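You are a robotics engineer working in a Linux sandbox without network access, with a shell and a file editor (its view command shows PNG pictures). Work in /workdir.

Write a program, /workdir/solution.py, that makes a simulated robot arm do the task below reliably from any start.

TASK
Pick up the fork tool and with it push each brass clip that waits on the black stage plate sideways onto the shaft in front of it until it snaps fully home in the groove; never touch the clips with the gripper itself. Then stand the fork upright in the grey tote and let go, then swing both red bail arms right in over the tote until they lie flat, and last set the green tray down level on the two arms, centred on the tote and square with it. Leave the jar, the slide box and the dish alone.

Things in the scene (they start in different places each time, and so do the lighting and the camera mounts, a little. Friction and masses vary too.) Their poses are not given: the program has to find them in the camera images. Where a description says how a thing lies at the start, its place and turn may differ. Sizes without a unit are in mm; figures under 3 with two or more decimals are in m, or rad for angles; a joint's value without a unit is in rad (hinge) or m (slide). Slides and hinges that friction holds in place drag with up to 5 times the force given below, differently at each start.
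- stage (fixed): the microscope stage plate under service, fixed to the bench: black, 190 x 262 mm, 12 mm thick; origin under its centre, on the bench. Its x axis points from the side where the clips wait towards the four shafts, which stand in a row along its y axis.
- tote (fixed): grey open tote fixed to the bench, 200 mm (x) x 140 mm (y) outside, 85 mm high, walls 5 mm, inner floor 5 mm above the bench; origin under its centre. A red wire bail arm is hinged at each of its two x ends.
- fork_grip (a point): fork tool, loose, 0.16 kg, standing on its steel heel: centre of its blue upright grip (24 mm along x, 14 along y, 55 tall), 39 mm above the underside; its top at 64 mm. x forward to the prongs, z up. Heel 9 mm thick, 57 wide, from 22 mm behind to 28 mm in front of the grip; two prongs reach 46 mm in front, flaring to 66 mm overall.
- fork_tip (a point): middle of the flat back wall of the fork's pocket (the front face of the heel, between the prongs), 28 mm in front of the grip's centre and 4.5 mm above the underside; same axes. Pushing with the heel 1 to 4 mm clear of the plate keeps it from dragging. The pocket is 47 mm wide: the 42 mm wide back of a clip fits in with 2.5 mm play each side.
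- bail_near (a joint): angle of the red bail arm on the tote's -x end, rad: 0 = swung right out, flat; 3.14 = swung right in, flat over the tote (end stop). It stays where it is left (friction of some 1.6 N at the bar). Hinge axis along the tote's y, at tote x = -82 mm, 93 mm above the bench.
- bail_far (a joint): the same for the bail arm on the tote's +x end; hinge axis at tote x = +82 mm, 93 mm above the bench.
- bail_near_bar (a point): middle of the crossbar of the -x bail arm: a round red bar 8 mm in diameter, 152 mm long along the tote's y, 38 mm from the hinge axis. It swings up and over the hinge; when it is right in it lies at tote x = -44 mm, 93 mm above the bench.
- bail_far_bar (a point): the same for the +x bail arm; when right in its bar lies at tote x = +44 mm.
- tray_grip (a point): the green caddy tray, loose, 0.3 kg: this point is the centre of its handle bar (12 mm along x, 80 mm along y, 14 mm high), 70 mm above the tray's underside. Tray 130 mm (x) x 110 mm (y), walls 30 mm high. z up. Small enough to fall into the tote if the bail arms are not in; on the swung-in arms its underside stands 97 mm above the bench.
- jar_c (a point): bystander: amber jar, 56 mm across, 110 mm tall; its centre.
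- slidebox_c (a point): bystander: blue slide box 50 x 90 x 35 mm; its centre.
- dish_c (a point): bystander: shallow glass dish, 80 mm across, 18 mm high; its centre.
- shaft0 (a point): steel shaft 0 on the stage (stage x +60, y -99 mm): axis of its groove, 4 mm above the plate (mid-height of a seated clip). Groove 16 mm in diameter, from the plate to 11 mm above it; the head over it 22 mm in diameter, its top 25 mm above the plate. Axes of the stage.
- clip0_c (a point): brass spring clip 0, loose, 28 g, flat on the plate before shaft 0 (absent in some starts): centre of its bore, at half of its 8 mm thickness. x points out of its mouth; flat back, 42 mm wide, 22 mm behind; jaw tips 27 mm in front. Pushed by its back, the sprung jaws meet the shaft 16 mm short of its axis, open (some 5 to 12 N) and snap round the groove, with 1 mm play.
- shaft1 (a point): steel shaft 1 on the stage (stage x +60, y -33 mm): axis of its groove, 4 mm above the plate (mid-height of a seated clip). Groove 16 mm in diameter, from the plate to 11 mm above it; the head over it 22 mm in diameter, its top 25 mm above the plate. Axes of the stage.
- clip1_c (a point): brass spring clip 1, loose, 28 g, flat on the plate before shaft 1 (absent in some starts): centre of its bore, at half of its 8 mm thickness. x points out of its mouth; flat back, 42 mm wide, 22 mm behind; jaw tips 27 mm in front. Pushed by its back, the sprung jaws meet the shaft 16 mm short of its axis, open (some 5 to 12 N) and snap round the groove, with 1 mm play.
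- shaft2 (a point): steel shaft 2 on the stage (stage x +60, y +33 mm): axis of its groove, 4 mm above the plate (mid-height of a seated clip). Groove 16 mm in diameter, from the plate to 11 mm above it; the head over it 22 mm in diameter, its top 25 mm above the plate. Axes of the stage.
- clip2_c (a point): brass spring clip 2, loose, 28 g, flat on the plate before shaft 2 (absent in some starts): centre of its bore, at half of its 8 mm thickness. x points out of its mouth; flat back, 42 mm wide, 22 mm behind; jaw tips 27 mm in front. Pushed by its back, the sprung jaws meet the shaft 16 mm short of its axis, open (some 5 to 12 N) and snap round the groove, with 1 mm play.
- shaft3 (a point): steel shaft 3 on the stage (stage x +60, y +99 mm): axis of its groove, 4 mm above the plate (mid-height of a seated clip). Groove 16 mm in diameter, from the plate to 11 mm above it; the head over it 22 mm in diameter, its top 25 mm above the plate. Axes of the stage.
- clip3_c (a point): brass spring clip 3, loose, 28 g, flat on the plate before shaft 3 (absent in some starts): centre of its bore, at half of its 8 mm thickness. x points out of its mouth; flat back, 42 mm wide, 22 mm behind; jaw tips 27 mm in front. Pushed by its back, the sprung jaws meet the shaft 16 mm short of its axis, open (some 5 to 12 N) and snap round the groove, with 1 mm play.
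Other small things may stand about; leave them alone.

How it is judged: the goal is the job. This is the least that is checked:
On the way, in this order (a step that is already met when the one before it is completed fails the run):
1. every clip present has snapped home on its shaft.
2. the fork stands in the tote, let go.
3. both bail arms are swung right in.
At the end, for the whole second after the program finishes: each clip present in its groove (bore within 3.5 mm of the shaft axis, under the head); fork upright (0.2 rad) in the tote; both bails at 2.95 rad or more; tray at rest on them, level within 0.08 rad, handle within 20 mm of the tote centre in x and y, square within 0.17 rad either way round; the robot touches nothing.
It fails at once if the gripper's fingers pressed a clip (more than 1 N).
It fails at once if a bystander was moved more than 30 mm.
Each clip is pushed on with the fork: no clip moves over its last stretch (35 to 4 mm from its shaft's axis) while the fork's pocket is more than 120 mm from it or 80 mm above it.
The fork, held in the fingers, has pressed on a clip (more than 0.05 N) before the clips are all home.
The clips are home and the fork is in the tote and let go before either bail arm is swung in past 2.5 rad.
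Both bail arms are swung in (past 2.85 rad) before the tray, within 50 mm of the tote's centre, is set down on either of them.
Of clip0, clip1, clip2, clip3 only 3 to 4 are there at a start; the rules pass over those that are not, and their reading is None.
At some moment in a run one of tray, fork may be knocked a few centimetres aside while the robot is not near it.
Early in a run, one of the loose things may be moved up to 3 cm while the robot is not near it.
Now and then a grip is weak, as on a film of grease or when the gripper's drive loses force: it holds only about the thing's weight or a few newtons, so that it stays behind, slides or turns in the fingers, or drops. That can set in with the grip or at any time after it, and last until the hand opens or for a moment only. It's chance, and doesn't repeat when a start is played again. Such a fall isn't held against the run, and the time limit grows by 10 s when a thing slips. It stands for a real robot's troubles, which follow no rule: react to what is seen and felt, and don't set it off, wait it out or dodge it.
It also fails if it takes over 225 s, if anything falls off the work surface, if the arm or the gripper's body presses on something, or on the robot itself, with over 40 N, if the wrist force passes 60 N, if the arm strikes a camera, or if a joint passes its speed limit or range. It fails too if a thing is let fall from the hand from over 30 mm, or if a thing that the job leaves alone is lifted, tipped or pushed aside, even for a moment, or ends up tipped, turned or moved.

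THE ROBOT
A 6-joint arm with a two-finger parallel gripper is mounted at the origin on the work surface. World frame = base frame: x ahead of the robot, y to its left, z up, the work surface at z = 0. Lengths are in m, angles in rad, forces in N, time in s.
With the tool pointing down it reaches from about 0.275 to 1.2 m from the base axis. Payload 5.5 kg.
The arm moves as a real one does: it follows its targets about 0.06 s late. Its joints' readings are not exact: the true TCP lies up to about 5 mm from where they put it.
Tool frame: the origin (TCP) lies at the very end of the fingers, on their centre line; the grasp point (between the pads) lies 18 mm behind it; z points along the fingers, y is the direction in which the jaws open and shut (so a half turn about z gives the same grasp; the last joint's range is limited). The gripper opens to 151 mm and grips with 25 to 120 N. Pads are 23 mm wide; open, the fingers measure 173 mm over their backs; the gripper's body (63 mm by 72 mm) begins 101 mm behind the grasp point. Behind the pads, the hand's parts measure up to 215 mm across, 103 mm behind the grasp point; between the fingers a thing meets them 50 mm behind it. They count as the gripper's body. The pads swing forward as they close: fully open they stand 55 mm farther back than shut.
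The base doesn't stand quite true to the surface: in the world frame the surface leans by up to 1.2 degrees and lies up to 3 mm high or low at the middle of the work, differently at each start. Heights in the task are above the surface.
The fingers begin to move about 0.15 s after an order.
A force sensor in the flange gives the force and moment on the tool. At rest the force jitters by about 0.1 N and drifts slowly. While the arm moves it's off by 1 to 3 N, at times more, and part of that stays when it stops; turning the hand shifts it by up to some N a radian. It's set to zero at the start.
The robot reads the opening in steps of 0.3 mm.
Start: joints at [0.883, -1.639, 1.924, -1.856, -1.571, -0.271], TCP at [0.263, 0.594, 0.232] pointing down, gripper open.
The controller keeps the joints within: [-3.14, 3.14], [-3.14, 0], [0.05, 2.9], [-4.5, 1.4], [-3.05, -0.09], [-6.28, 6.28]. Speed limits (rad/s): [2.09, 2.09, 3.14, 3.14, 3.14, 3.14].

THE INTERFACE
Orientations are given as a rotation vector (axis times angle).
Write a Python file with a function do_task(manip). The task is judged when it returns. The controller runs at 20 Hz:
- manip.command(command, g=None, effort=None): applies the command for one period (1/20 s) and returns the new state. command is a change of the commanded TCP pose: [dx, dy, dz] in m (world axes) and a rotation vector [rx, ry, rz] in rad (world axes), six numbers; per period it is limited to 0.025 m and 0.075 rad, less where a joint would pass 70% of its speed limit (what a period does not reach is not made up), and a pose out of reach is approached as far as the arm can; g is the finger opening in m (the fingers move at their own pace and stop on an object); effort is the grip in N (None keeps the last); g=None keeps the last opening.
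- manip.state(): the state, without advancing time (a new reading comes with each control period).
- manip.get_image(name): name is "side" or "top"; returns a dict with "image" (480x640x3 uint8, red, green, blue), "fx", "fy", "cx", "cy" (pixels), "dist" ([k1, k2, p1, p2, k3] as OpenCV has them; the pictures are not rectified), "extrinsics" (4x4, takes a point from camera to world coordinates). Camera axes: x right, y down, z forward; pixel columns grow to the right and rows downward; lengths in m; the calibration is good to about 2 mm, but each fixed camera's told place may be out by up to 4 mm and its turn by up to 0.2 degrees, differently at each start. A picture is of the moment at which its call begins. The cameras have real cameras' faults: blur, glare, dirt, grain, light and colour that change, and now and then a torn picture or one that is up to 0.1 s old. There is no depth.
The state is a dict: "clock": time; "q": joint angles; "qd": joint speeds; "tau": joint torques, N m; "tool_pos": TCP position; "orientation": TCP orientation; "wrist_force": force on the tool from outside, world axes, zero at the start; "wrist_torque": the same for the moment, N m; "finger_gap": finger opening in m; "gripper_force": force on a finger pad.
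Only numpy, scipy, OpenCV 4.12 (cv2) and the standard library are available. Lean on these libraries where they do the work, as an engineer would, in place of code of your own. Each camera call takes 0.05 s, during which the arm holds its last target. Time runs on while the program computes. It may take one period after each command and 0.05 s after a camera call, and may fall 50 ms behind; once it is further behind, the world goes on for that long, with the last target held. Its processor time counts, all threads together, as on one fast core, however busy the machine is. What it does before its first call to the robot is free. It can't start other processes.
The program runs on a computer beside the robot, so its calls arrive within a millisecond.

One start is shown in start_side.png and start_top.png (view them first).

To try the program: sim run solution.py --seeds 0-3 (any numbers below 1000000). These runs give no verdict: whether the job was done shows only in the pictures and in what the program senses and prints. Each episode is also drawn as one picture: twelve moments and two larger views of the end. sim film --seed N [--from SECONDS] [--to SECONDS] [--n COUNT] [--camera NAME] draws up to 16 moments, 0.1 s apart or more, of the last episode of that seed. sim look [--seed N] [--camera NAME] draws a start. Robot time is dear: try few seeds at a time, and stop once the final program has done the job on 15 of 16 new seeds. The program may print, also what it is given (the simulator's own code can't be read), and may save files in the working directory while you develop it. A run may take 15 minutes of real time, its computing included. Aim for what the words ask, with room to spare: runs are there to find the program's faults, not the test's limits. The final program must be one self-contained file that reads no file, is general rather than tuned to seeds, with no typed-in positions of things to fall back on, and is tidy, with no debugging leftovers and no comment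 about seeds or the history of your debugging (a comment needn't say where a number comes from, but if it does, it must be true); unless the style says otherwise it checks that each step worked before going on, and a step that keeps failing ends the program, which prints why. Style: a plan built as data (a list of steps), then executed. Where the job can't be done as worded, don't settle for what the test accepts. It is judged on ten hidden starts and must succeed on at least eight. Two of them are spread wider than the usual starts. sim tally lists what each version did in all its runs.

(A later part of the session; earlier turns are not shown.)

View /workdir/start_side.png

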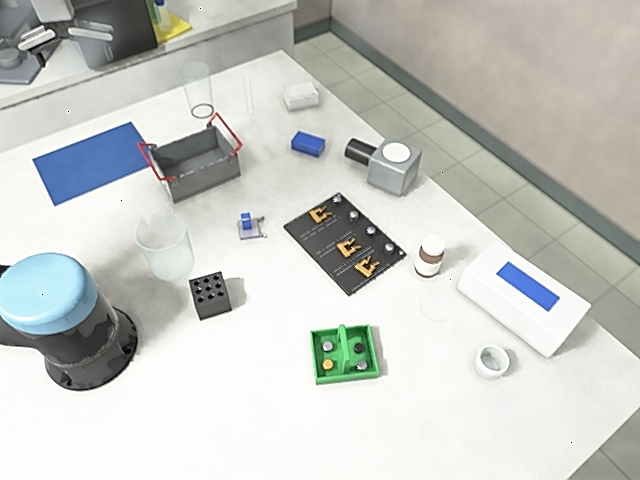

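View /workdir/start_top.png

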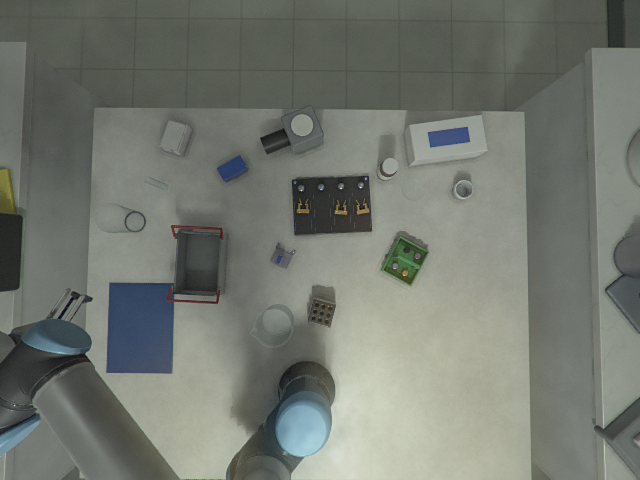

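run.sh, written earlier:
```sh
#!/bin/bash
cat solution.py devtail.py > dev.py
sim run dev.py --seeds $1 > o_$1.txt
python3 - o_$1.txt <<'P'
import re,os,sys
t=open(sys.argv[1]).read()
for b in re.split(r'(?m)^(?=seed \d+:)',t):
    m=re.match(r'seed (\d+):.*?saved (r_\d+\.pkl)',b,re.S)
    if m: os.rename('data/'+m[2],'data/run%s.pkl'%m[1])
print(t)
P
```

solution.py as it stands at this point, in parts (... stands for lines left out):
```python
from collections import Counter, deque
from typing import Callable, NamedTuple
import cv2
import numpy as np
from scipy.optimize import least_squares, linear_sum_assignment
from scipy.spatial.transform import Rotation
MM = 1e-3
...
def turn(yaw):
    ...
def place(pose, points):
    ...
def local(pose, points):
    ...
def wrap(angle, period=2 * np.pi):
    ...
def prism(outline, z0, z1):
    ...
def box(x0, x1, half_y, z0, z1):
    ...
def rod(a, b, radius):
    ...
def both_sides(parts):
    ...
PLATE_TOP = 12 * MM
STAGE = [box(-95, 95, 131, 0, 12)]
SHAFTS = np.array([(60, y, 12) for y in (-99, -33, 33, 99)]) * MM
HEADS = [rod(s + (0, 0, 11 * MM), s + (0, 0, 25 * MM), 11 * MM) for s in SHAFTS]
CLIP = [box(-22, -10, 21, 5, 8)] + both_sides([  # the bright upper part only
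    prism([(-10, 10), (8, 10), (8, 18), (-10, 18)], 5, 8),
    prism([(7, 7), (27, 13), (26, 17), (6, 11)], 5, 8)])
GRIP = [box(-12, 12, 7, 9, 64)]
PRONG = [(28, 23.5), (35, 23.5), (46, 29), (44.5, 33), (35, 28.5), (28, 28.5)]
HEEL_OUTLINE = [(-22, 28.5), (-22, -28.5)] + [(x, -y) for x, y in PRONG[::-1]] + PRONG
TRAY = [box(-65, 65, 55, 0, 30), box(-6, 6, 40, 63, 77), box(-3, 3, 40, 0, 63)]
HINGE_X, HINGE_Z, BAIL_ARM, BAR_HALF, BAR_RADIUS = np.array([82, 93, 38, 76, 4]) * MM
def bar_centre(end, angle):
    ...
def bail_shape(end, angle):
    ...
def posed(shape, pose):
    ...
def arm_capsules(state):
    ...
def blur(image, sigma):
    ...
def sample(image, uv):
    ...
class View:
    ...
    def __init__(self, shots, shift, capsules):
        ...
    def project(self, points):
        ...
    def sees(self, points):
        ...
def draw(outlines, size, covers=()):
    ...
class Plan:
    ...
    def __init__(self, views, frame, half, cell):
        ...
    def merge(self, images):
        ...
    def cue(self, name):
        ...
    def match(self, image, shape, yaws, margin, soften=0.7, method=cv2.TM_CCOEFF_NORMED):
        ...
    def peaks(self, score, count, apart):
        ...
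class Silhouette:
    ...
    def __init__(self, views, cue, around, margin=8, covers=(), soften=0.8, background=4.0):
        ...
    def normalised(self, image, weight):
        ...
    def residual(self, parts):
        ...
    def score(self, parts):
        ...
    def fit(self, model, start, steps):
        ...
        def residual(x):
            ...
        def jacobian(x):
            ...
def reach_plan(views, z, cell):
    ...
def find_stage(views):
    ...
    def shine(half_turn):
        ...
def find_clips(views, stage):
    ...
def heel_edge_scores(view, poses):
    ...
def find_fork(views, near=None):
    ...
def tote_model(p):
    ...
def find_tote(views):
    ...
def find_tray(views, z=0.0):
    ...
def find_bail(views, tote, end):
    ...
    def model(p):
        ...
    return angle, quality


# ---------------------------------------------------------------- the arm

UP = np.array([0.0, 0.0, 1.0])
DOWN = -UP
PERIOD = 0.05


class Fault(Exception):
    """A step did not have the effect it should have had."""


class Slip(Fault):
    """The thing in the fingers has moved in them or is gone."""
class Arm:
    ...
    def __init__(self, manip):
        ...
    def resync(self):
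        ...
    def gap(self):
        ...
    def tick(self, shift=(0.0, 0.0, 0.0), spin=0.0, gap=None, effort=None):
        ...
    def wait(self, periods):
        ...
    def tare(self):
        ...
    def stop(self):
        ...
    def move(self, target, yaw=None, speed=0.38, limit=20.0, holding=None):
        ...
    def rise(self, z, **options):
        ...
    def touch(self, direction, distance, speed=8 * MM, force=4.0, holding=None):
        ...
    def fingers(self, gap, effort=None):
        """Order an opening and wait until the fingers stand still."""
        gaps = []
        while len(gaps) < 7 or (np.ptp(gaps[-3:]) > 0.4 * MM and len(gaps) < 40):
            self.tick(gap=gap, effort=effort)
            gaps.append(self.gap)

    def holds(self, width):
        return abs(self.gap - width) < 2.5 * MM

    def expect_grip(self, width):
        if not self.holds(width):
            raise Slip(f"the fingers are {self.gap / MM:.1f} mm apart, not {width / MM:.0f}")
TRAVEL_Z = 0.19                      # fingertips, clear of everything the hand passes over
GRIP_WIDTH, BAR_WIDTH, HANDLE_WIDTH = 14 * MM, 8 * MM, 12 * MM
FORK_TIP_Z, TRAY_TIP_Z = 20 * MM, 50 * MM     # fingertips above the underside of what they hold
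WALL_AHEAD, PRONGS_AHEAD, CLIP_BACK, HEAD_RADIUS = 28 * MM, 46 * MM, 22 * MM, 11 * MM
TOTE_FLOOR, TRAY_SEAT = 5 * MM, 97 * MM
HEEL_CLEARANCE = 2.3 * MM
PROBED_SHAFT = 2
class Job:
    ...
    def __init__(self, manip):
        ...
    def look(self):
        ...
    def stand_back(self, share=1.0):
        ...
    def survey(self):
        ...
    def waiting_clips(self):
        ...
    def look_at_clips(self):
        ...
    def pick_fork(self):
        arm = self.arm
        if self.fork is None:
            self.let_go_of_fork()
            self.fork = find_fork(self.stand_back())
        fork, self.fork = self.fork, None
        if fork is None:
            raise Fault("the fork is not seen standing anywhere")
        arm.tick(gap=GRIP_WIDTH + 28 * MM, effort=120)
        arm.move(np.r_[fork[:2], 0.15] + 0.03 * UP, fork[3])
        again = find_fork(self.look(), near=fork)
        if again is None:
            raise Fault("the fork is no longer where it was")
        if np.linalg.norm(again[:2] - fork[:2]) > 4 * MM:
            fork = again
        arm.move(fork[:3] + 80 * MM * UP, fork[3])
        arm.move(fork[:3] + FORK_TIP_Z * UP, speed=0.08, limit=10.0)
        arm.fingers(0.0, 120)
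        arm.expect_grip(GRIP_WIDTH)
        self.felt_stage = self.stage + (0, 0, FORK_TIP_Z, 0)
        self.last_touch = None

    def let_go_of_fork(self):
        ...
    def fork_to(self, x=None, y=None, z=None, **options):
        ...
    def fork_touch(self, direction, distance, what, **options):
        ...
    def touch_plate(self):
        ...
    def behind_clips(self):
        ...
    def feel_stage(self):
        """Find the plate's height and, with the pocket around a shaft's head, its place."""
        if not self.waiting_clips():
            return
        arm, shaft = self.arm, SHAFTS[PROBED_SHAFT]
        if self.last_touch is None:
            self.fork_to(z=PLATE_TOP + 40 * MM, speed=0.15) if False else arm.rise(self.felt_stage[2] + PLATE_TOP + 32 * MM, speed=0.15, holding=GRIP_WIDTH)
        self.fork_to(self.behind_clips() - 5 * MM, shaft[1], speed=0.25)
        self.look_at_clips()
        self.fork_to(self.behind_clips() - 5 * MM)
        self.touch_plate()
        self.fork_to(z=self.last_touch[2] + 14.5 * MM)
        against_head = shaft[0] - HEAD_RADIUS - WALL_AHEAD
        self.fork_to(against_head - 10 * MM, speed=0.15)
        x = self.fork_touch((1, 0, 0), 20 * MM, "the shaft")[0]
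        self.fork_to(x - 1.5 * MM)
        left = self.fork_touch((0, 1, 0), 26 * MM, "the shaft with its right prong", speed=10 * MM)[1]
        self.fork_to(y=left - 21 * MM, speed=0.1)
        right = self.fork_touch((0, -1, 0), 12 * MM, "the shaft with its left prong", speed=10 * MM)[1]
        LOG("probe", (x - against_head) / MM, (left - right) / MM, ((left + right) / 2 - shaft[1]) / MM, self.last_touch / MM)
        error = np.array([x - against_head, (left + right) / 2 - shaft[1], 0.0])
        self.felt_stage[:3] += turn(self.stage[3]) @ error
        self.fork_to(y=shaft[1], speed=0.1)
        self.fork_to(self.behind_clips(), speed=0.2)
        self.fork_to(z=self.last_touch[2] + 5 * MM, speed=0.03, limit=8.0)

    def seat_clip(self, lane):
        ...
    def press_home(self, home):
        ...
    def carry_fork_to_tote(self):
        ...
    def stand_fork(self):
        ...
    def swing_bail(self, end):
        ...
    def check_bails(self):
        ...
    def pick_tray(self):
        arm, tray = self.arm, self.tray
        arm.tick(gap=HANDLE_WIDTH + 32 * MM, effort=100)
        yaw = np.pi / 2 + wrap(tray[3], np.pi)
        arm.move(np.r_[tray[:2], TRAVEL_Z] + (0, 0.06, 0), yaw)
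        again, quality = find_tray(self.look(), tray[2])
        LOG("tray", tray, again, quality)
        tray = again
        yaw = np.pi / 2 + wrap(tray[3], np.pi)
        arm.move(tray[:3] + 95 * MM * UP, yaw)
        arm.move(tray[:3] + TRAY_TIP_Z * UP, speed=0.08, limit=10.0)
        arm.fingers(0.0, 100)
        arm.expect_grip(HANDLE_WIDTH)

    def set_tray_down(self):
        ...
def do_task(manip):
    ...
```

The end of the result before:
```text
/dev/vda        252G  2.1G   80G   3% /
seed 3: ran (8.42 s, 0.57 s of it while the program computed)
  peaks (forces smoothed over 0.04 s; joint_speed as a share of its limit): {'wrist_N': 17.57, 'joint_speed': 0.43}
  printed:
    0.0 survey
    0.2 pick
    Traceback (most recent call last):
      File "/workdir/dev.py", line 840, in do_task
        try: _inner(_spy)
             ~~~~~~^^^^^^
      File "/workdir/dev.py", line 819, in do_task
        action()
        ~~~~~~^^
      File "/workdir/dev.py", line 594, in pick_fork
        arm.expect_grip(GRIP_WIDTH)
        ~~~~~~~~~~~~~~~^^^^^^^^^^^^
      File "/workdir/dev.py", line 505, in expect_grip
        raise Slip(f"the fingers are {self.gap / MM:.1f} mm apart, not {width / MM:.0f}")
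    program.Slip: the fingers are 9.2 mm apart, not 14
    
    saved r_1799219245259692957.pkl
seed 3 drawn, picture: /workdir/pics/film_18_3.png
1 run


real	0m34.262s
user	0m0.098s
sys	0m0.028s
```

```bash
cd /workdir; cat > lg.py <<'E'
import pickle,sys,numpy as np
np.set_printoptions(precision=2,suppress=True,linewidth=200)
log,ims,marks=pickle.load(open('data/run%s.pkl'%sys.argv[1],'rb'))
a,b=float(sys.argv[2]),float(sys.argv[3]); k=int(sys.argv[4]) if len(sys.argv)>4 else 1
for l in [l for l in log if a<=l['clock']<=b][::k]: print('%.2f'%l['clock'],l['tool_pos']*1e3,l['wrist_force'].round(1),l['wrist_torque'],'%.1f %.0f'%(l['finger_gap']*1e3,l['gripper_force']))
E
python3 lg.py 3 7.2 9; sim film --seed 3 --from 7.4 --to 8.4 --n 4 --camera side
```

```text
picture: /workdir/pics/part_0_3.png
```

```bash
cd /workdir; ls -la data/r*; cat o_3.txt | head -3; python3 lg.py 3 0 100 | tail -30; grep -n "^$" solution.py | wc -l; wc -l solution.py
```

View /workdir/pics/part_0_3.png

```text
-rw-r--r-- 1 agent agent 18504127 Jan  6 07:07 data/run3.pkl
seed 3: ran (8.42 s, 0.57 s of it while the program computed)
  peaks (forces smoothed over 0.04 s; joint_speed as a share of its limit): {'wrist_N': 17.57, 'joint_speed': 0.43}
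  printed:
5.67 [421.84   5.69  77.18] [ 0.3 -2.7  0.7] [-0.02 -0.03 -0.02] 41.9 0
5.72 [421.84   5.7   74.81] [ 0.6 -1.9  1.1] [-0.02 -0.05 -0.01] 41.9 0
5.77 [421.84   5.7   72.08] [ 0.4 -2.7  0.8] [-0.02 -0.03 -0.01] 41.9 0
5.82 [421.83   5.7   69.05] [ 1.4 -2.9  0. ] [-0.03 -0.04 -0.03] 41.9 0
5.87 [421.82   5.71  65.76] [ 0.5 -2.  -0.3] [-0.03 -0.02 -0.01] 41.9 0
5.92 [421.81   5.71  62.26] [-1.1 -2.1 -0.8] [-0.02 -0.01 -0.02] 41.9 0
5.97 [421.8    5.72  58.62] [ 0.7 -1.9  0.1] [-0.03 -0.04 -0.02] 41.9 0
6.02 [421.78   5.72  54.88] [ 0.1 -2.3 -0.7] [-0.   -0.03 -0.02] 41.9 0
6.07 [421.77   5.73  51.11] [ 0.2 -3.   0.1] [-0.02 -0.02 -0.01] 41.9 0
6.12 [421.75   5.73  47.36] [ 0.6 -2.9  0. ] [-0.   -0.02 -0.01] 41.9 0
6.17 [421.74   5.74  43.71] [ 0.3 -3.   0.4] [-0.02 -0.04 -0.02] 41.9 0
6.22 [421.72   5.74  40.19] [-0.8 -2.9 -0.1] [-0.02 -0.02 -0.03] 41.9 0
6.27 [421.71   5.75  36.88] [ 0.1 -1.8 -0.3] [-0.01 -0.02 -0.03] 41.9 0
6.32 [421.69   5.76  33.81] [ 0.2 -2.2 -0.7] [-0.01 -0.02 -0.01] 41.9 0
6.37 [421.68   5.76  31.04] [ 0.1 -2.  -0.9] [-0.01 -0.02 -0.02] 41.9 0
6.42 [421.67   5.77  28.62] [ 0.6 -2.3 -0.8] [-0.02 -0.01 -0.02] 41.9 0
6.47 [421.65   5.77  26.58] [ 0.6 -2.7 -0.4] [-0.01 -0.03 -0.02] 41.9 0
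6.52 [421.64   5.77  24.95] [-0.4 -2.7 -0.3] [-0.01 -0.03 -0.02] 41.9 0
6.57 [421.63   5.78  23.76] [ 0.2 -1.9  0.3] [-0.02 -0.02 -0.02] 41.9 0
6.62 [421.65   5.77  23.07] [ 0.6 -2.   0.4] [-0.01 -0.03 -0.01] 41.9 0
6.67 [421.64   5.77  22.76] [ 0.7 -2.1  0.6] [-0.02 -0.03 -0.02] 41.9 0
6.72 [421.67   5.76  22.71] [ 0.2 -2.1  0.3] [-0.02 -0.04 -0.02] 41.9 0
6.77 [421.71   5.75  22.74] [ 0.5 -2.1  0.5] [-0.02 -0.03 -0.02] 41.9 0
6.82 [421.73   5.74  22.77] [ 0.4 -2.4  0.7] [-0.02 -0.03 -0.03] 35.6 0
6.87 [421.76   5.76  22.79] [ 0.3 -1.8  0.3] [ 0.01 -0.06 -0.02] 27.7 0
6.92 [421.76   5.76  22.79] [ 0.5 -2.5  0.2] [-0.06 -0.01 -0.03] 19.6 0
6.97 [421.84   5.67  22.88] [-7.3  0.6 26.2] [ 0.99  2.39 -0.01] 12.5 45
7.02 [422.81   5.27  23.69] [ 0.3 -2.8 12.6] [ 0.08 -0.09  0.01] 9.2 123
7.07 [422.8    5.28  23.66] [-0.6 -2.9 13. ] [ 0.08  0.14 -0.  ] 9.2 123
7.12 [422.8    5.28  23.66] [-0.4 -2.5 12.8] [0.06 0.12 0.  ] 9.2 123
137
819 solution.py
```

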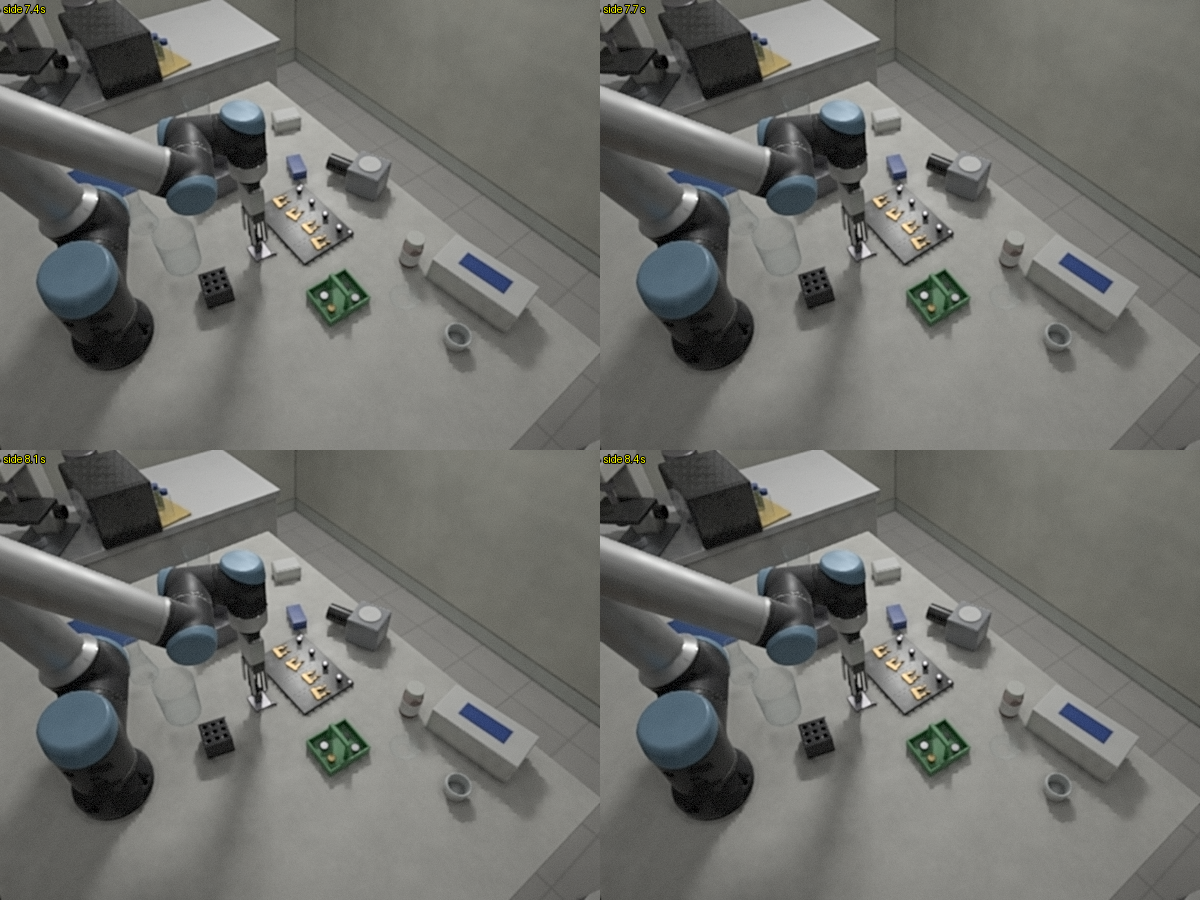

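```bash
cd /workdir; python3 - <<'E'
s=open('solution.py').read()
s=s.replace('''        return abs(self.gap - width) < 2.5 * MM
''','''        return abs(self.gap + PAD_GIVE * self.state["gripper_force"] - width) < 3 * MM
''')
s=s.replace('''PERIOD = 0.05
''','''PERIOD = 0.05
PAD_GIVE = 0.039 * MM   # by how much each newton of grip lowers the opening that is read
''')
s=s.replace('''    def holds(self''','''    def grasp(self, width, effort):
        """Close gently, so that the thing can slide to the middle, and then squeeze."""
        for gap in np.arange(self.gap - 4 * MM, width - 4 * MM, -3 * MM):
            self.tick(gap=gap, effort=25)
        self.fingers(0.0)
        self.fingers(0.0, effort)
        self.expect_grip(width)

    def holds(self''')
s=s.replace('''        arm.fingers(0.0, 120)
        arm.expect_grip(GRIP_WIDTH)
''','''        arm.grasp(GRIP_WIDTH, 100)
''').replace('''        arm.fingers(0.0, 100)
        arm.expect_grip(HANDLE_WIDTH)
''','''        arm.grasp(HANDLE_WIDTH, 80)
''').replace("self.fork_to(z=PLATE_TOP + 40 * MM, speed=0.15) if False else ","")
open('solution.py','w').write(s)
E
time ./run.sh 3
```

```text
seed 3: stopped at 108.49 s: the program stopped with an error, or used up its computing time (108.49 s, 1.09 s of it while the program computed)
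  peaks (forces smoothed over 0.04 s; joint_speed as a share of its limit): {'wrist_N': 54.95, 'joint_speed': 0.43}
  printed:
    Traceback (most recent call last):
      File "/workdir/dev.py", line 851, in do_task
        _pk.dump((_spy.log,_spy.ims,_spy.marks),open('/workdir/data/'+n,'wb'))
        ~~~~~~~~^^^^^^^^^^^^^^^^^^^^^^^^^^^^^^^^^^^^^^^^^^^^^^^^^^^^^^^^^^^^^^
    OSError: [Errno 27] File too large
    0.0 survey
    0.2 pick
    8.1 feel
    20.4 probe -1.195 29.05 5.247 [-91.925  32.96   17.065]
    22.1 clip3
    32.1 clip 3 -1.441 {1: [-57.8, -3.2], 2: [-63.9, 1.8], 0: [-70.7, 1.8], 3: [2.1, 2.7]}
    32.1 clip2
    42.9 clip 2 -1.789 {1: [-57.9, -3.2], 0: [-71.0, 1.7], 2: [2.1, 2.3], 3: [1.8, 2.9]}
    42.9 clip1
    53.8 clip 1 -2.185 {3: [2.2, 2.6], 2: [2.2, 2.4], 1: [1.8, 1.0], 0: [-72.4, 3.2]}
    53.8 clip0
    64.9 clip 0 -2.537 {3: [2.3, 2.6], 2: [2.7, 1.8], 1: [2.6, 1.1], 0: [2.5, 3.2]}
    64.9 carry
    68.9 clips {2: [2.4, 2.5], 3: [2.1, 2.8], 1: [2.4, 1.6], 0: [2.6, 3.3]}
    68.9 stand
    73.1 floor [0.06  0.042 8.084]
    76.2 fork in tote [-7.728  3.811 12.394]
    76.2 near
    81.2 bar depth 17.0 False
    82.8 bar 5.712 [ -1.536   0.    -17.   ]
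    87.2 swung 3.309 [-46.44    0.02   71.463]
    88.4 far
    92.8 bar depth 17.0 False
    94.4 bar 5.712 [ -0.221  -0.    -17.   ]
    98.2 swung 3.261 [42.272  0.377 72.82 ]
    99.3 chk
    101.1 bail -1 (np.float64(3.2), np.float64(0.8594579466209978))
    101.1 bail 1 (np.float64(3.169062473086663), np.float64(0.8460028402275639))
    101.1 tray
    104.8 tray [ 0.512 -0.253  0.002 -0.054] [ 0.512 -0.253  0.002 -0.036] 0.719
    108.4 set
    ^^^^^
      File "/workdir/dev.py", line 826, in do_task
        action()
        ~~~~~~^^
      File "/workdir/dev.py", line 807, in set_tray_down
        arm.rise(seated[2] + 45 * MM, speed=0.2, holding=HANDLE_WIDTH)
        ~~~~~~~~^^^^^^^^^^^^^^^^^^^^^^^^^^^^^^^^^^^^^^^^^^^^^^^^^^^^^^
      File "/workdir/dev.py", line 479, in rise
        self.move(np.r_[self.pos[:2], z], **options)
        ~~~~~~~~~^^^^^^^^^^^^^^^^^^^^^^^^^^^^^^^^^^^
      File "/workdir/dev.py", line 475, in move
        self.expect_grip(holding)
        ~~~~~~~~~~~~~~~~^^^^^^^^^
      File "/workdir/dev.py", line 514, in expect_grip
        raise Slip(f"the fingers are {self.gap / MM:.1f} mm apart, not {width / MM:.0f}")
    program.Slip: the fingers are 5.7 mm apart, not 12
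    
    saved r_1799219543328584497.pkl
seed 3 drawn, picture: /workdir/pics/film_19_3.png
1 run


real	4m26.390s
user	0m0.072s
sys	0m0.012s
```

View /workdir/pics/film_19_3.png

```bash
cd /workdir; ls -la data/run3.pkl; python3 - <<'E'
import pickle,io,pickletools
# salvage the state log from the truncated pickle
class U(pickle._Unpickler): pass
u=U(open('data/run3.pkl','rb'))
try: u.load()
except Exception as e: print(type(e))
st=[x for fr in u.metastack+[u.stack] for x in fr]
log=[x for x in st if isinstance(x,list) and len(x)>1000][0]
print(len(log)); pickle.dump((log,[],[]),open('data/run3.pkl','wb'))
E
python3 - <<'E'
import pickle,numpy as np
log=pickle.load(open('/workdir/data/run3.pkl','rb'))[0]
f=np.array([np.linalg.norm(l['wrist_force']) for l in log]);t=np.array([l['clock'] for l in log])
print([(round(t[i],1),round(f[i])) for i in range(1,len(f)-1) if f[i]>12 and f[i]==f[max(0,i-8):i+8].max()].__repr__().replace('np.float64',''))
E
python3 lg.py 3 6.8 8.4; python3 lg.py 3 27.8 30.4;  python3 lg.py 3 81.2 88 2; python3 lg.py 3 107 109
```

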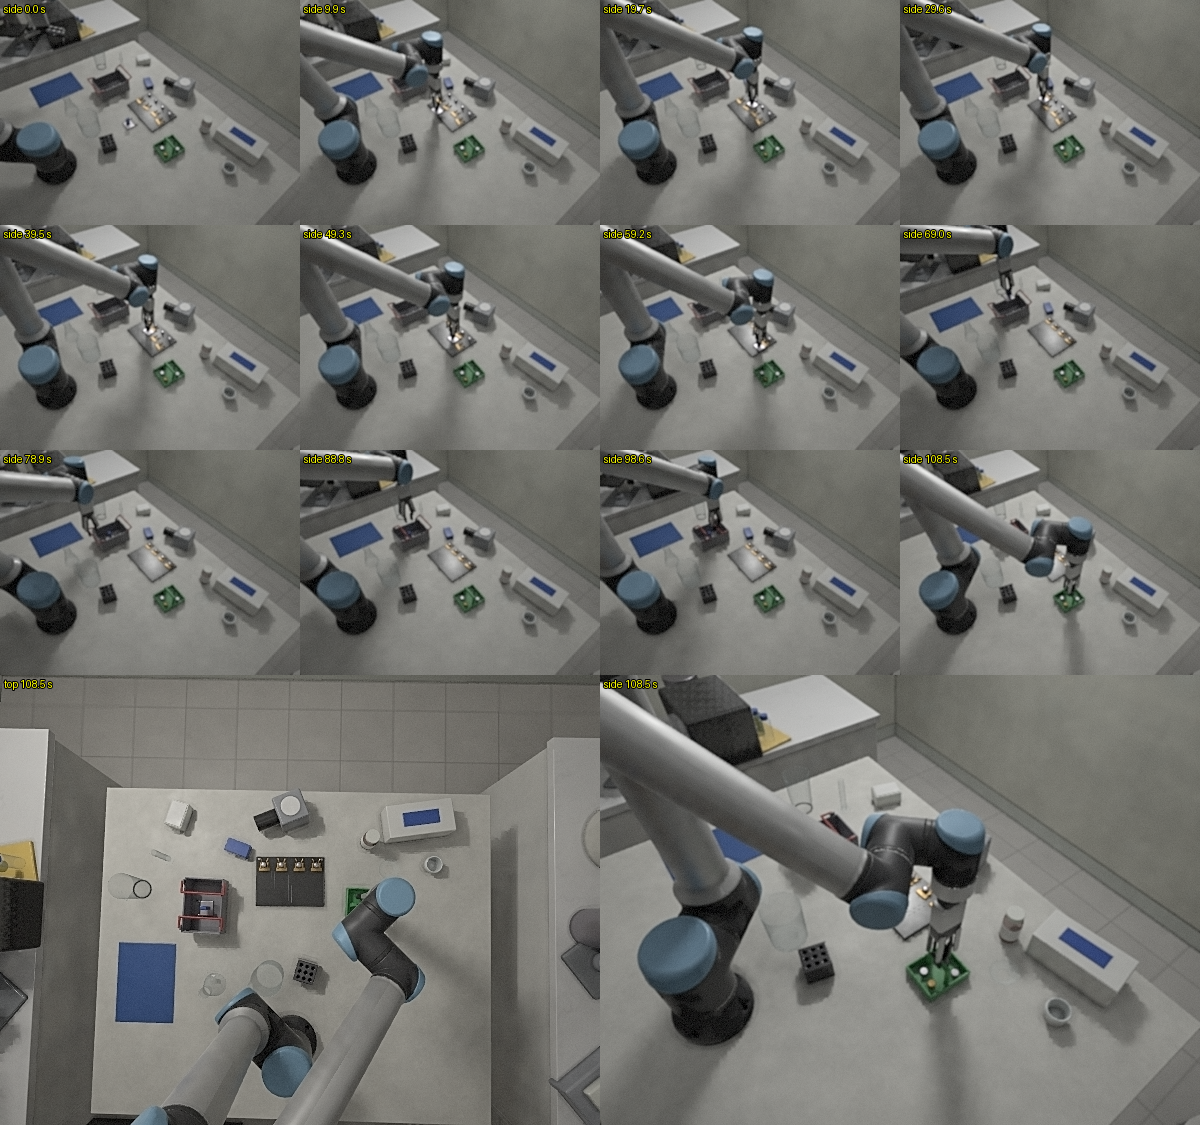

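```text
-rw-r--r-- 1 agent agent 67108864 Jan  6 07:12 data/run3.pkl
<class 'EOFError'>
2038
[((30.3), 18), ((41.2), 17), ((52.0), 18), ((63.1), 19), ((82.3), 15), ((84.0), 59), ((87.2), 26), ((95.9), 38), ((98.2), 24)]
6.81 [421.46   6.04  23.76] [ 0.2 -2.2 -0.4] [-0.02 -0.01 -0.02] 41.9 0
6.86 [421.47   6.03  23.07] [-0.3 -2.3 -0.9] [-0.01 -0.01 -0.01] 41.9 0
6.91 [421.47   6.03  22.76] [ 0.  -2.8 -0.4] [-0.02 -0.01 -0.02] 41.9 0
6.96 [421.5    6.02  22.71] [-0.2 -2.3 -0.1] [-0.02 -0.02 -0.03] 41.9 0
7.01 [421.54   6.01  22.74] [-0.1 -2.7 -0.5] [-0.02 -0.01 -0.02] 41.9 0
7.06 [421.56   6.    22.77] [ 0.  -2.7 -0.1] [-0.02 -0.   -0.03] 38.1 0
7.11 [421.57   6.    22.77] [-0.3 -2.7 -0.3] [-0.04 -0.02 -0.02] 35.1 0
7.16 [421.58   6.01  22.78] [-0.1 -2.6  0.1] [ 0.03 -0.02 -0.03] 32.1 0
7.21 [421.58   6.01  22.79] [-0.1 -2.5 -0.2] [-0.03 -0.   -0.03] 29.1 0
7.26 [421.58   6.01  22.79] [-0.  -3.  -0.5] [-0.06 -0.   -0.01] 26.1 0
7.31 [421.59   6.01  22.79] [-0.2 -3.2 -0.7] [-0.03 -0.   -0.01] 23.1 0
7.36 [421.58   6.    22.79] [-0.2 -2.  -0.6] [ 0.19 -0.06 -0.01] 20.1 0
7.41 [421.58   6.01  22.79] [-0.  -2.5 -0.5] [-0.02 -0.   -0.02] 17.1 0
7.46 [421.61   6.    22.81] [-1.3 -2.2  2.7] [ 0.28  0.13 -0.01] 14.1 5
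7.51 [421.99   5.86  23.12] [-0.6 -2.8  2.8] [ 0.21  0.06 -0.02] 13.1 24
7.56 [421.97   5.87  23.1 ] [-0.3 -2.7  3.9] [ 0.2  -0.03 -0.01] 13.1 25
7.61 [421.97   5.87  23.1 ] [-0.1 -2.7  3.9] [ 0.21 -0.03 -0.01] 13.1 25
7.66 [421.97   5.86  23.1 ] [-0.1 -2.8  3.9] [ 0.2  -0.04 -0.01] 13.1 25
7.71 [421.97   5.87  23.1 ] [-0.4 -2.7  4.2] [ 0.21 -0.03 -0.  ] 13.1 25
7.76 [422.57   5.54  23.61] [ 0.8 -4.   6.3] [-0.21 -0.27 -0.03] 10.1 102
7.81 [422.56   5.53  23.59] [ 0.2 -4.5  8.7] [-0.29 -0.29 -0.02] 10.1 103
7.86 [422.56   5.53  23.59] [ 0.4 -4.2  8.9] [-0.29 -0.29 -0.04] 10.1 103
7.91 [422.56   5.53  23.59] [ 0.7 -4.5  8.8] [-0.28 -0.29 -0.03] 10.1 103
7.96 [422.56   5.53  23.58] [ 0.6 -4.6  8.6] [-0.28 -0.28 -0.04] 10.1 103
8.01 [422.56   5.53  23.59] [ 0.6 -4.6  8.7] [-0.28 -0.29 -0.04] 10.1 103
8.06 [422.56   5.53  23.59] [ 0.7 -4.4  8.9] [-0.29 -0.28 -0.02] 10.1 103
8.11 [422.45   5.58  23.66] [ 1.2 -4.   3.8] [-0.09 -0.38 -0.04] 10.1 102
8.16 [421.84   5.87  24.1 ] [-0.3 -3.  -4.7] [ 0.04  0.07 -0.02] 10.1 101
8.21 [421.27   6.11  25.94] [-1.  -3.5 -5.1] [ 0.01  0.06 -0.02] 10.1 101
8.26 [421.13   6.17  29.49] [-1.2 -1.9 -3.6] [ 0.02  0.02 -0.01] 10.1 101
8.31 [421.16   6.17  34.29] [-0.1 -2.8 -2.7] [-0.01 -0.01 -0.02] 10.1 101
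8.36 [421.24   6.13  39.87] [ 1.  -2.8 -2.7] [-0.01 -0.02 -0.01] 10.1 101
27.81 [579.25 118.51  40.83] [-0.3 -3.3 -2.8] [-0.02  0.03 -0.02] 10.1 101
27.86 [579.96 118.51  40.83] [ 0.  -3.4 -2.5] [-0.02  0.01 -0.03] 10.1 101
27.91 [580.66 118.52  40.83] [ 0.2 -2.9 -2.4] [-0.01  0.   -0.02] 10.1 101
27.96 [581.36 118.53  40.83] [-0.  -3.3 -2.1] [-0.02  0.01 -0.02] 10.1 101
28.01 [582.07 118.54  40.83] [ 0.1 -3.  -2.8] [-0.02  0.01 -0.03] 10.1 101
28.06 [582.77 118.54  40.83] [-0.2 -2.6 -2.5] [-0.02  0.02 -0.02] 10.1 101
28.11 [583.46 118.55  40.83] [-0.1 -2.9 -2.5] [-0.02  0.02 -0.02] 10.1 101
28.16 [584.16 118.56  40.83] [ 0.2 -2.7 -2.7] [-0.01  0.02 -0.02] 10.1 101
28.21 [584.86 118.57  40.83] [-0.1 -3.1 -2.4] [-0.02  0.02 -0.02] 10.1 101
28.26 [585.56 118.58  40.82] [-0.2 -2.9 -2.9] [-0.03  0.01 -0.03] 10.1 101
28.31 [586.26 118.59  40.82] [ 0.2 -2.3 -2.6] [-0.    0.02 -0.02] 10.1 101
28.36 [586.95 118.6   40.82] [-0.6 -2.6 -1.9] [-0.01  0.18 -0.03] 10.1 101
28.41 [587.61 118.61  40.79] [-0.3 -2.3 -2.4] [-0.03  0.22 -0.02] 10.1 101
28.46 [588.29 118.62  40.78] [-0.2 -1.8 -2.5] [ 0.    0.27 -0.01] 10.1 101
28.51 [588.97 118.63  40.77] [-0.3 -1.5 -2.1] [-0.01  0.32 -0.02] 10.1 101
28.56 [589.64 118.64  40.76] [-0.8 -2.3 -2.3] [-0.01  0.4  -0.02] 10.1 101
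28.61 [590.32 118.65  40.74] [-0.5 -2.4 -2.7] [-0.    0.48 -0.02] 10.1 101
28.66 [590.98 118.66  40.72] [-1.2 -2.5 -2.3] [-0.02  0.62 -0.01] 10.1 101
28.71 [591.64 118.67  40.7 ] [-1.5 -1.8 -2.1] [-0.01  0.65 -0.03] 10.1 101
28.76 [592.34 118.68  40.7 ] [-1.2 -1.9 -2. ] [-0.01  0.61 -0.01] 10.1 101
28.81 [593.05 118.69  40.7 ] [-1.4 -2.2 -2.2] [ 0.    0.53 -0.01] 10.1 101
28.86 [593.77 118.7   40.71] [-0.9 -2.4 -2.7] [ 0.01  0.45 -0.02] 10.1 101
28.91 [594.48 118.71  40.72] [-0.5 -2.  -3.1] [ 0.01  0.38 -0.  ] 10.1 101
28.96 [595.21 118.72  40.73] [-0.3 -2.5 -2.6] [ 0.02  0.3  -0.02] 10.1 101
29.01 [595.94 118.72  40.75] [ 0.2 -2.5 -2.5] [ 0.02  0.19 -0.02] 10.1 101
29.06 [596.68 118.73  40.77] [ 0.1 -2.3 -2.7] [-0.    0.12 -0.01] 10.1 101
29.11 [597.42 118.73  40.8 ] [ 0.5 -2.1 -2. ] [-0.    0.04 -0.02] 10.1 101
29.16 [598.16 118.73  40.82] [ 0.1 -1.9 -2.8] [ 0.   -0.02 -0.02] 10.1 101
29.21 [598.87 118.74  40.82] [-0.6 -2.1 -2.6] [-0.   -0.01 -0.02] 10.1 101
29.26 [599.57 118.75  40.83] [-0.  -2.2 -2.1] [-0.   -0.02 -0.01] 10.1 101
29.31 [600.27 118.76  40.83] [-0.3 -2.1 -1.7] [-0.01 -0.02 -0.02] 10.1 101
29.36 [600.97 118.77  40.83] [-0.2 -2.6 -1.8] [-0.01 -0.01 -0.02] 10.1 101
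29.41 [601.67 118.77  40.83] [ 0.3 -2.5 -1.4] [-0.01 -0.01 -0.03] 10.1 101
29.46 [602.32 118.78  40.83] [ 0.3 -1.9 -1.8] [-0.01 -0.07 -0.01] 10.1 101
29.51 [602.72 118.78  40.84] [ 0.3 -2.2 -2. ] [-0.01 -0.02 -0.  ] 10.1 101
29.56 [603.01 118.79  40.83] [ 0.7 -2.3 -2.3] [-0.01 -0.02 -0.03] 10.1 101
29.61 [603.3  118.79  40.82] [ 0.5 -1.9 -2.2] [ 0.01 -0.02 -0.02] 10.1 101
29.66 [603.59 118.8   40.82] [ 0.4 -2.1 -2.1] [ 0.01 -0.02 -0.01] 10.1 101
29.71 [603.89 118.8   40.83] [ 0.9 -2.2 -1.8] [-0.01 -0.03 -0.02] 10.1 101
29.76 [604.19 118.8   40.83] [ 0.6 -2.  -1.9] [-0.01 -0.01 -0.02] 10.1 101
29.81 [604.47 118.81  40.82] [-0.6 -2.3 -1.8] [-0.02  0.4  -0.01] 10.1 101
29.86 [604.62 118.82  40.74] [-1.7 -2.3 -1.5] [-0.05  0.84 -0.04] 10.1 101
29.91 [604.76 118.83  40.65] [-2.1 -2.3 -0.9] [-0.07  1.28 -0.02] 10.1 101
29.96 [604.91 118.84  40.56] [-3.9 -2.5 -0.9] [-0.09  1.72 -0.02] 10.1 101
30.01 [605.04 118.85  40.47] [-4.7 -2.6 -0.9] [-0.13  2.16 -0.03] 10.1 101
30.06 [605.18 118.86  40.37] [-5.9 -2.1 -0.5] [-0.15  2.63 -0.04] 10.1 102
30.11 [605.31 118.87  40.28] [-6.6 -2.6 -0.2] [-0.17  3.07 -0.04] 10.1 102
30.16 [605.45 118.89  40.19] [-8.4 -3.  -0. ] [-0.19  3.52 -0.04] 10.1 102
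30.21 [605.58 118.9   40.1 ] [-9.4 -3.   0.3] [-0.22  4.04 -0.04] 10.1 102
30.26 [605.71 118.9   40.03] [-13.   -3.4   4.1] [-0.35  5.32 -0.05] 10.1 102
30.31 [605.83 118.88  40.01] [-16.2  -4.    7.1] [-0.47  6.55 -0.05] 10.1 103
30.36 [605.69 118.85  39.91] [-13.5  -3.9   7.4] [-0.31  5.83 -0.05] 10.1 103
81.22 [376.65 328.89  79.99] [-1.7  0.3 -0.4] [0.01 0.02 0.02] 29.9 0
81.33 [376.6  328.87  79.42] [-1.3  0.1 -0.1] [0.02 0.01 0.02] 29.9 0
81.42 [376.64 328.88  79.45] [-1.4  0.1  0.4] [0.02 0.01 0.  ] 29.9 0
81.53 [376.65 328.89  79.46] [-1.3  0.1  0. ] [0.01 0.02 0.02] 29.9 0
81.62 [376.65 328.89  79.47] [-1.4  0.2 -0.2] [0.01 0.01 0.  ] 28.6 0
81.72 [376.65 328.89  79.47] [-1.4  0.3  0.1] [0.01 0.02 0.01] 25.6 0
81.83 [376.65 328.89  79.47] [-1.1  0.1 -0. ] [0.02 0.01 0.  ] 22.6 0
81.92 [376.65 328.89  79.47] [-0.9  0.3 -0.1] [0.01 0.01 0.02] 19.6 0
82.03 [376.65 328.89  79.47] [-1.2  0.1 -0.2] [0.02 0.01 0.02] 16.6 0
82.12 [376.65 328.89  79.47] [-1.5  0.1  0.1] [0.02 0.01 0.02] 13.6 0
82.22 [376.13 328.88  79.27] [-8.1 -0.2  4.3] [-0.05  2.83 -0.05] 10.6 4
82.33 [374.98 328.9   78.8 ] [-14.4   1.3   5.1] [ 0.43  5.21 -0.1 ] 7.6 7
82.42 [374.66 328.91  78.89] [-8.1  2.   0.6] [ 0.51  2.97 -0.2 ] 6.0 25
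82.53 [374.52 328.91  78.95] [-3.8  1.8 -4. ] [ 0.79  1.24 -0.2 ] 5.7 25
82.62 [374.48 328.91  78.96] [-3.   2.5 -5.2] [ 0.87  0.79 -0.19] 5.7 25
82.72 [374.46 328.91  78.96] [-2.4  2.4 -5.5] [ 0.9   0.66 -0.2 ] 5.7 25
82.83 [374.43 328.87  79.19] [-2.   3.1 -6.6] [ 1.19  0.25 -0.18] 5.7 25
82.92 [374.76 328.81  81.96] [ -2.7   2.5 -10.1] [ 1.12  0.83 -0.19] 5.7 25
83.03 [375.5  328.77  85.18] [ -4.    3.2 -10. ] [ 1.02  1.33 -0.19] 5.7 25
83.12 [376.49 328.72  88.29] [-5.3  3.7 -9.6] [ 0.97  2.05 -0.2 ] 5.7 25
83.22 [377.7  328.67  91.27] [-9.   2.7 -6.9] [ 0.89  3.29 -0.22] 5.7 25
83.33 [379.12 328.62  94.11] [-12.2   2.4  -3.7] [ 0.76  4.68 -0.21] 5.7 25
83.42 [380.69 328.57  96.8 ] [-15.6   1.6  -2. ] [ 0.55  6.06 -0.22] 5.7 26
83.53 [382.42 328.52  99.35] [-20.1   0.5   2.4] [ 0.27  7.54 -0.24] 5.7 26
83.62 [384.29 328.46 101.73] [-24.2   0.7   7.1] [-0.12  9.06 -0.25] 5.7 26
83.72 [386.31 328.42 103.96] [-28.5  -0.6  12.9] [-0.63 10.63 -0.25] 5.7 27
83.83 [388.48 328.37 106.02] [-33.5  -3.7  19.7] [-1.35 12.37 -0.25] 5.7 28
83.92 [390.83 328.33 107.94] [-37.2  -4.8  29.7] [-2.27 14.17 -0.26] 5.7 29
84.03 [393.44 328.29 109.75] [-41.5  -8.   41.6] [-3.46 15.86 -0.27] 5.7 30
84.12 [396.88 328.29 111.39] [-27.8  -6.4  32.6] [-3.02 10.67 -0.28] 5.7 29
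84.22 [400.38 328.21 112.49] [-22.5  -6.4  30.1] [-2.97  8.38 -0.28] 5.7 29
84.33 [404.   328.11 113.19] [-17.5  -7.9  27.4] [-2.99  6.56 -0.27] 5.7 29
84.42 [407.67 328.   113.5 ] [-14.   -6.6  25.3] [-2.96  5.15 -0.27] 5.7 29
84.53 [411.35 327.89 113.44] [-11.3  -7.4  23.4] [-2.89  4.04 -0.27] 5.7 29
84.62 [415.   327.77 113.02] [-9.  -7.  20.9] [-2.78  3.19 -0.25] 5.7 29
84.72 [418.59 327.65 112.25] [-7.8 -7.6 18.7] [-2.64  2.55 -0.25] 5.7 29
84.83 [422.08 327.54 111.16] [-6.3 -6.3 17.5] [-2.48  2.1  -0.24] 5.7 29
84.92 [425.44 327.43 109.76] [-5.3 -5.4 16. ] [-2.34  1.78 -0.24] 5.7 29
85.03 [428.66 327.33 108.08] [-5.3 -5.5 14. ] [-2.19  1.58 -0.23] 5.7 29
85.12 [431.68 327.23 106.13] [-4.9 -4.8 12.6] [-2.06  1.44 -0.23] 5.7 29
85.22 [434.5  327.15 103.93] [-4.7 -5.  12.3] [-1.97  1.32 -0.24] 5.7 29
85.33 [437.11 327.07 101.53] [-3.9 -3.9 11.1] [-1.88  1.23 -0.24] 5.7 29
85.42 [439.49 327.    98.94] [-4.  -4.  10.3] [-1.83  1.12 -0.22] 5.7 30
85.53 [441.62 326.94  96.17] [-3.2 -4.1 11.1] [-1.8   0.96 -0.23] 5.7 30
85.62 [443.52 326.89  93.25] [-3.2 -4.5 10.8] [-1.78  0.78 -0.25] 5.7 30
85.72 [445.15 326.85  90.22] [-2.1 -4.7  9.4] [-1.79  0.48 -0.23] 5.7 30
85.83 [446.53 326.82  87.08] [-0.7 -3.7  9.7] [-1.8   0.11 -0.23] 5.7 30
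85.92 [447.66 326.8   83.87] [-0.3 -4.2 10.2] [-1.82 -0.32 -0.23] 5.7 31
86.03 [448.47 326.78  80.78] [ 2.4 -3.5  9.3] [-1.65 -1.2  -0.23] 5.7 31
86.12 [448.78 326.78  79.56] [ 1.5 -4.   9.6] [-1.77 -0.81 -0.23] 5.7 31
86.22 [448.96 326.78  78.64] [ 1.7 -3.8  9.7] [-1.78 -0.81 -0.22] 5.7 31
86.33 [449.13 326.78  77.71] [ 1.8 -3.5  9.6] [-1.77 -0.88 -0.22] 5.7 31
86.42 [449.28 326.78  76.78] [ 1.7 -3.7  9.7] [-1.77 -0.93 -0.23] 5.7 31
86.53 [449.4  326.78  75.84] [ 2.5 -3.7 10. ] [-1.78 -1.04 -0.23] 5.7 31
86.62 [449.51 326.78  74.9 ] [ 2.3 -4.1  9. ] [-1.77 -1.13 -0.23] 5.7 31
86.72 [449.59 326.78  73.97] [ 2.2 -4.2  9.2] [-1.77 -1.26 -0.22] 5.7 31
86.83 [449.65 326.78  73.05] [ 3.1 -4.4  9.2] [-1.77 -1.42 -0.24] 5.7 31
86.92 [449.69 326.79  72.12] [ 3.  -4.3  9. ] [-1.77 -1.54 -0.22] 5.7 32
87.03 [449.71 326.79  71.2 ] [ 4.2 -3.8  8.7] [-1.76 -1.66 -0.23] 5.7 32
87.12 [449.73 326.8   70.28] [ 2.8 -4.8 14.4] [-1.98 -1.36 -0.22] 5.7 33
87.22 [450.05 326.81  70.13] [-6.5 -6.6 23.1] [-2.77  2.21 -0.26] 5.7 34
87.33 [450.12 326.75  70.43] [-4.2 -2.9  7.2] [-1.17  1.42 -0.24] 5.7 32
87.42 [450.01 326.78  70.23] [-0.7 -0.2 -0.4] [0.02 0.02 0.  ] 12.0 0
87.53 [449.88 326.84  70.08] [-0.6 -0.  -0.4] [0.   0.   0.01] 22.0 0
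87.62 [449.87 326.84  70.06] [-0.7 -0.1  0.2] [ 0.02 -0.    0.02] 22.0 0
87.72 [449.67 326.76  71.14] [-0.4  0.1 -1.9] [-0.    0.02  0.01] 22.0 0
87.83 [449.47 326.69  78.23] [-0.3  1.1 -3.4] [-0.    0.02 -0.  ] 22.0 0
87.92 [449.56 326.73  91.91] [-0.1 -0.3 -3.3] [-0.01  0.02  0.  ] 22.0 0
107.04 [ 511.49 -252.71   54.73] [-0.2 -0.3  0.7] [ 0.01 -0.01  0.01] 44.1 0
107.09 [ 511.47 -252.7    53.2 ] [-0.6 -0.2 -0. ] [ 0.02 -0.01  0.01] 44.1 0
107.14 [ 511.46 -252.69   52.25] [-0.2  0.3 -0.3] [ 0.03 -0.01 -0.  ] 44.1 0
107.19 [ 511.47 -252.69   51.86] [-0.6  0.4 -0.3] [ 0.02 -0.02 -0.  ] 44.1 0
107.24 [ 511.5  -252.72   51.83] [-0.4  0.6 -0.3] [ 0.02 -0.02  0.  ] 44.1 0
107.29 [ 511.54 -252.76   51.88] [-0.   0.6 -0.1] [ 0.03 -0.03 -0.  ] 44.1 0
107.34 [ 511.56 -252.78   51.92] [-0.5  0.5 -0.1] [ 0.02 -0.01 -0.  ] 40.3 0
107.39 [ 511.57 -252.78   51.94] [-0.3  0.7 -0.2] [ 0.03 -0.02 -0.  ] 37.3 0
107.44 [ 511.57 -252.79   51.94] [-0.9  0.6  0.2] [ 0.02 -0.03  0.01] 34.3 0
107.49 [ 511.57 -252.78   51.94] [-0.4  0.4 -0.2] [ 0.03 -0.03  0.01] 31.3 0
107.54 [ 511.58 -252.79   51.95] [-0.4  0.9 -0.1] [ 0.03 -0.03  0.  ] 28.3 0
107.59 [ 511.58 -252.79   51.95] [-0.1  0.6  0.1] [ 0.01 -0.02 -0.  ] 25.3 0
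107.64 [ 511.57 -252.79   51.95] [-0.5  0.8 -0.2] [ 0.02 -0.02 -0.  ] 22.3 0
107.69 [ 511.58 -252.79   51.95] [-0.   0.6 -0.1] [ 0.03 -0.02  0.01] 19.3 0
107.74 [ 511.58 -252.79   51.95] [-0.6  0.7 -0.2] [ 0.01 -0.03  0.02] 16.3 0
107.79 [ 511.66 -252.83   52.01] [-2.8  0.5  0.4] [-0.06  0.71 -0.01] 13.3 1
107.84 [ 511.83 -253.02   52.23] [-0.4  0.1  3.6] [ 0.11 -0.09  0.06] 10.6 20
107.89 [ 511.87 -253.04   52.28] [-0.7 -0.1  3.4] [-0.02 -0.18  0.03] 10.3 25
107.94 [ 511.87 -253.04   52.28] [-0.5  0.2  3.8] [ 0.03 -0.17  0.02] 10.3 25
107.99 [ 511.87 -253.04   52.28] [-0.9  0.3  3.6] [ 0.03 -0.17  0.03] 10.3 25
108.04 [ 511.87 -253.04   52.28] [-0.5  0.3  3.9] [ 0.04 -0.18  0.03] 10.3 25
108.09 [ 512.45 -253.58   52.97] [-0.6  0.4  5.9] [ 0.18 -0.13 -0.01] 5.7 85
108.14 [ 512.43 -253.56   52.94] [-0.6  0.6 11.6] [ 0.15 -0.12 -0.01] 5.7 85
108.19 [ 512.43 -253.56   52.94] [-0.7  0.6 11.6] [ 0.14 -0.14 -0.  ] 5.7 85
108.24 [ 512.43 -253.57   52.94] [-0.5  0.4 11.5] [ 0.14 -0.15  0.01] 5.7 85
108.29 [ 512.43 -253.56   52.94] [-0.5  0.5 11.6] [ 0.14 -0.14  0.01] 5.7 85
108.34 [ 512.43 -253.56   52.94] [-0.9  0.2 11.4] [ 0.14 -0.14  0.01] 5.7 85
108.39 [ 512.43 -253.56   52.94] [-0.9  0.6 11.6] [ 0.13 -0.14 -0.01] 5.7 85
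108.44 [ 512.4  -253.54   53.01] [ 0.6 -1.1  4.9] [-0.38 -0.67  0.  ] 5.7 85
108.49 [ 511.96 -253.13   53.24] [ 0.  -0.4 -3.5] [ 0.01 -0.25 -0.01] 5.7 84
```

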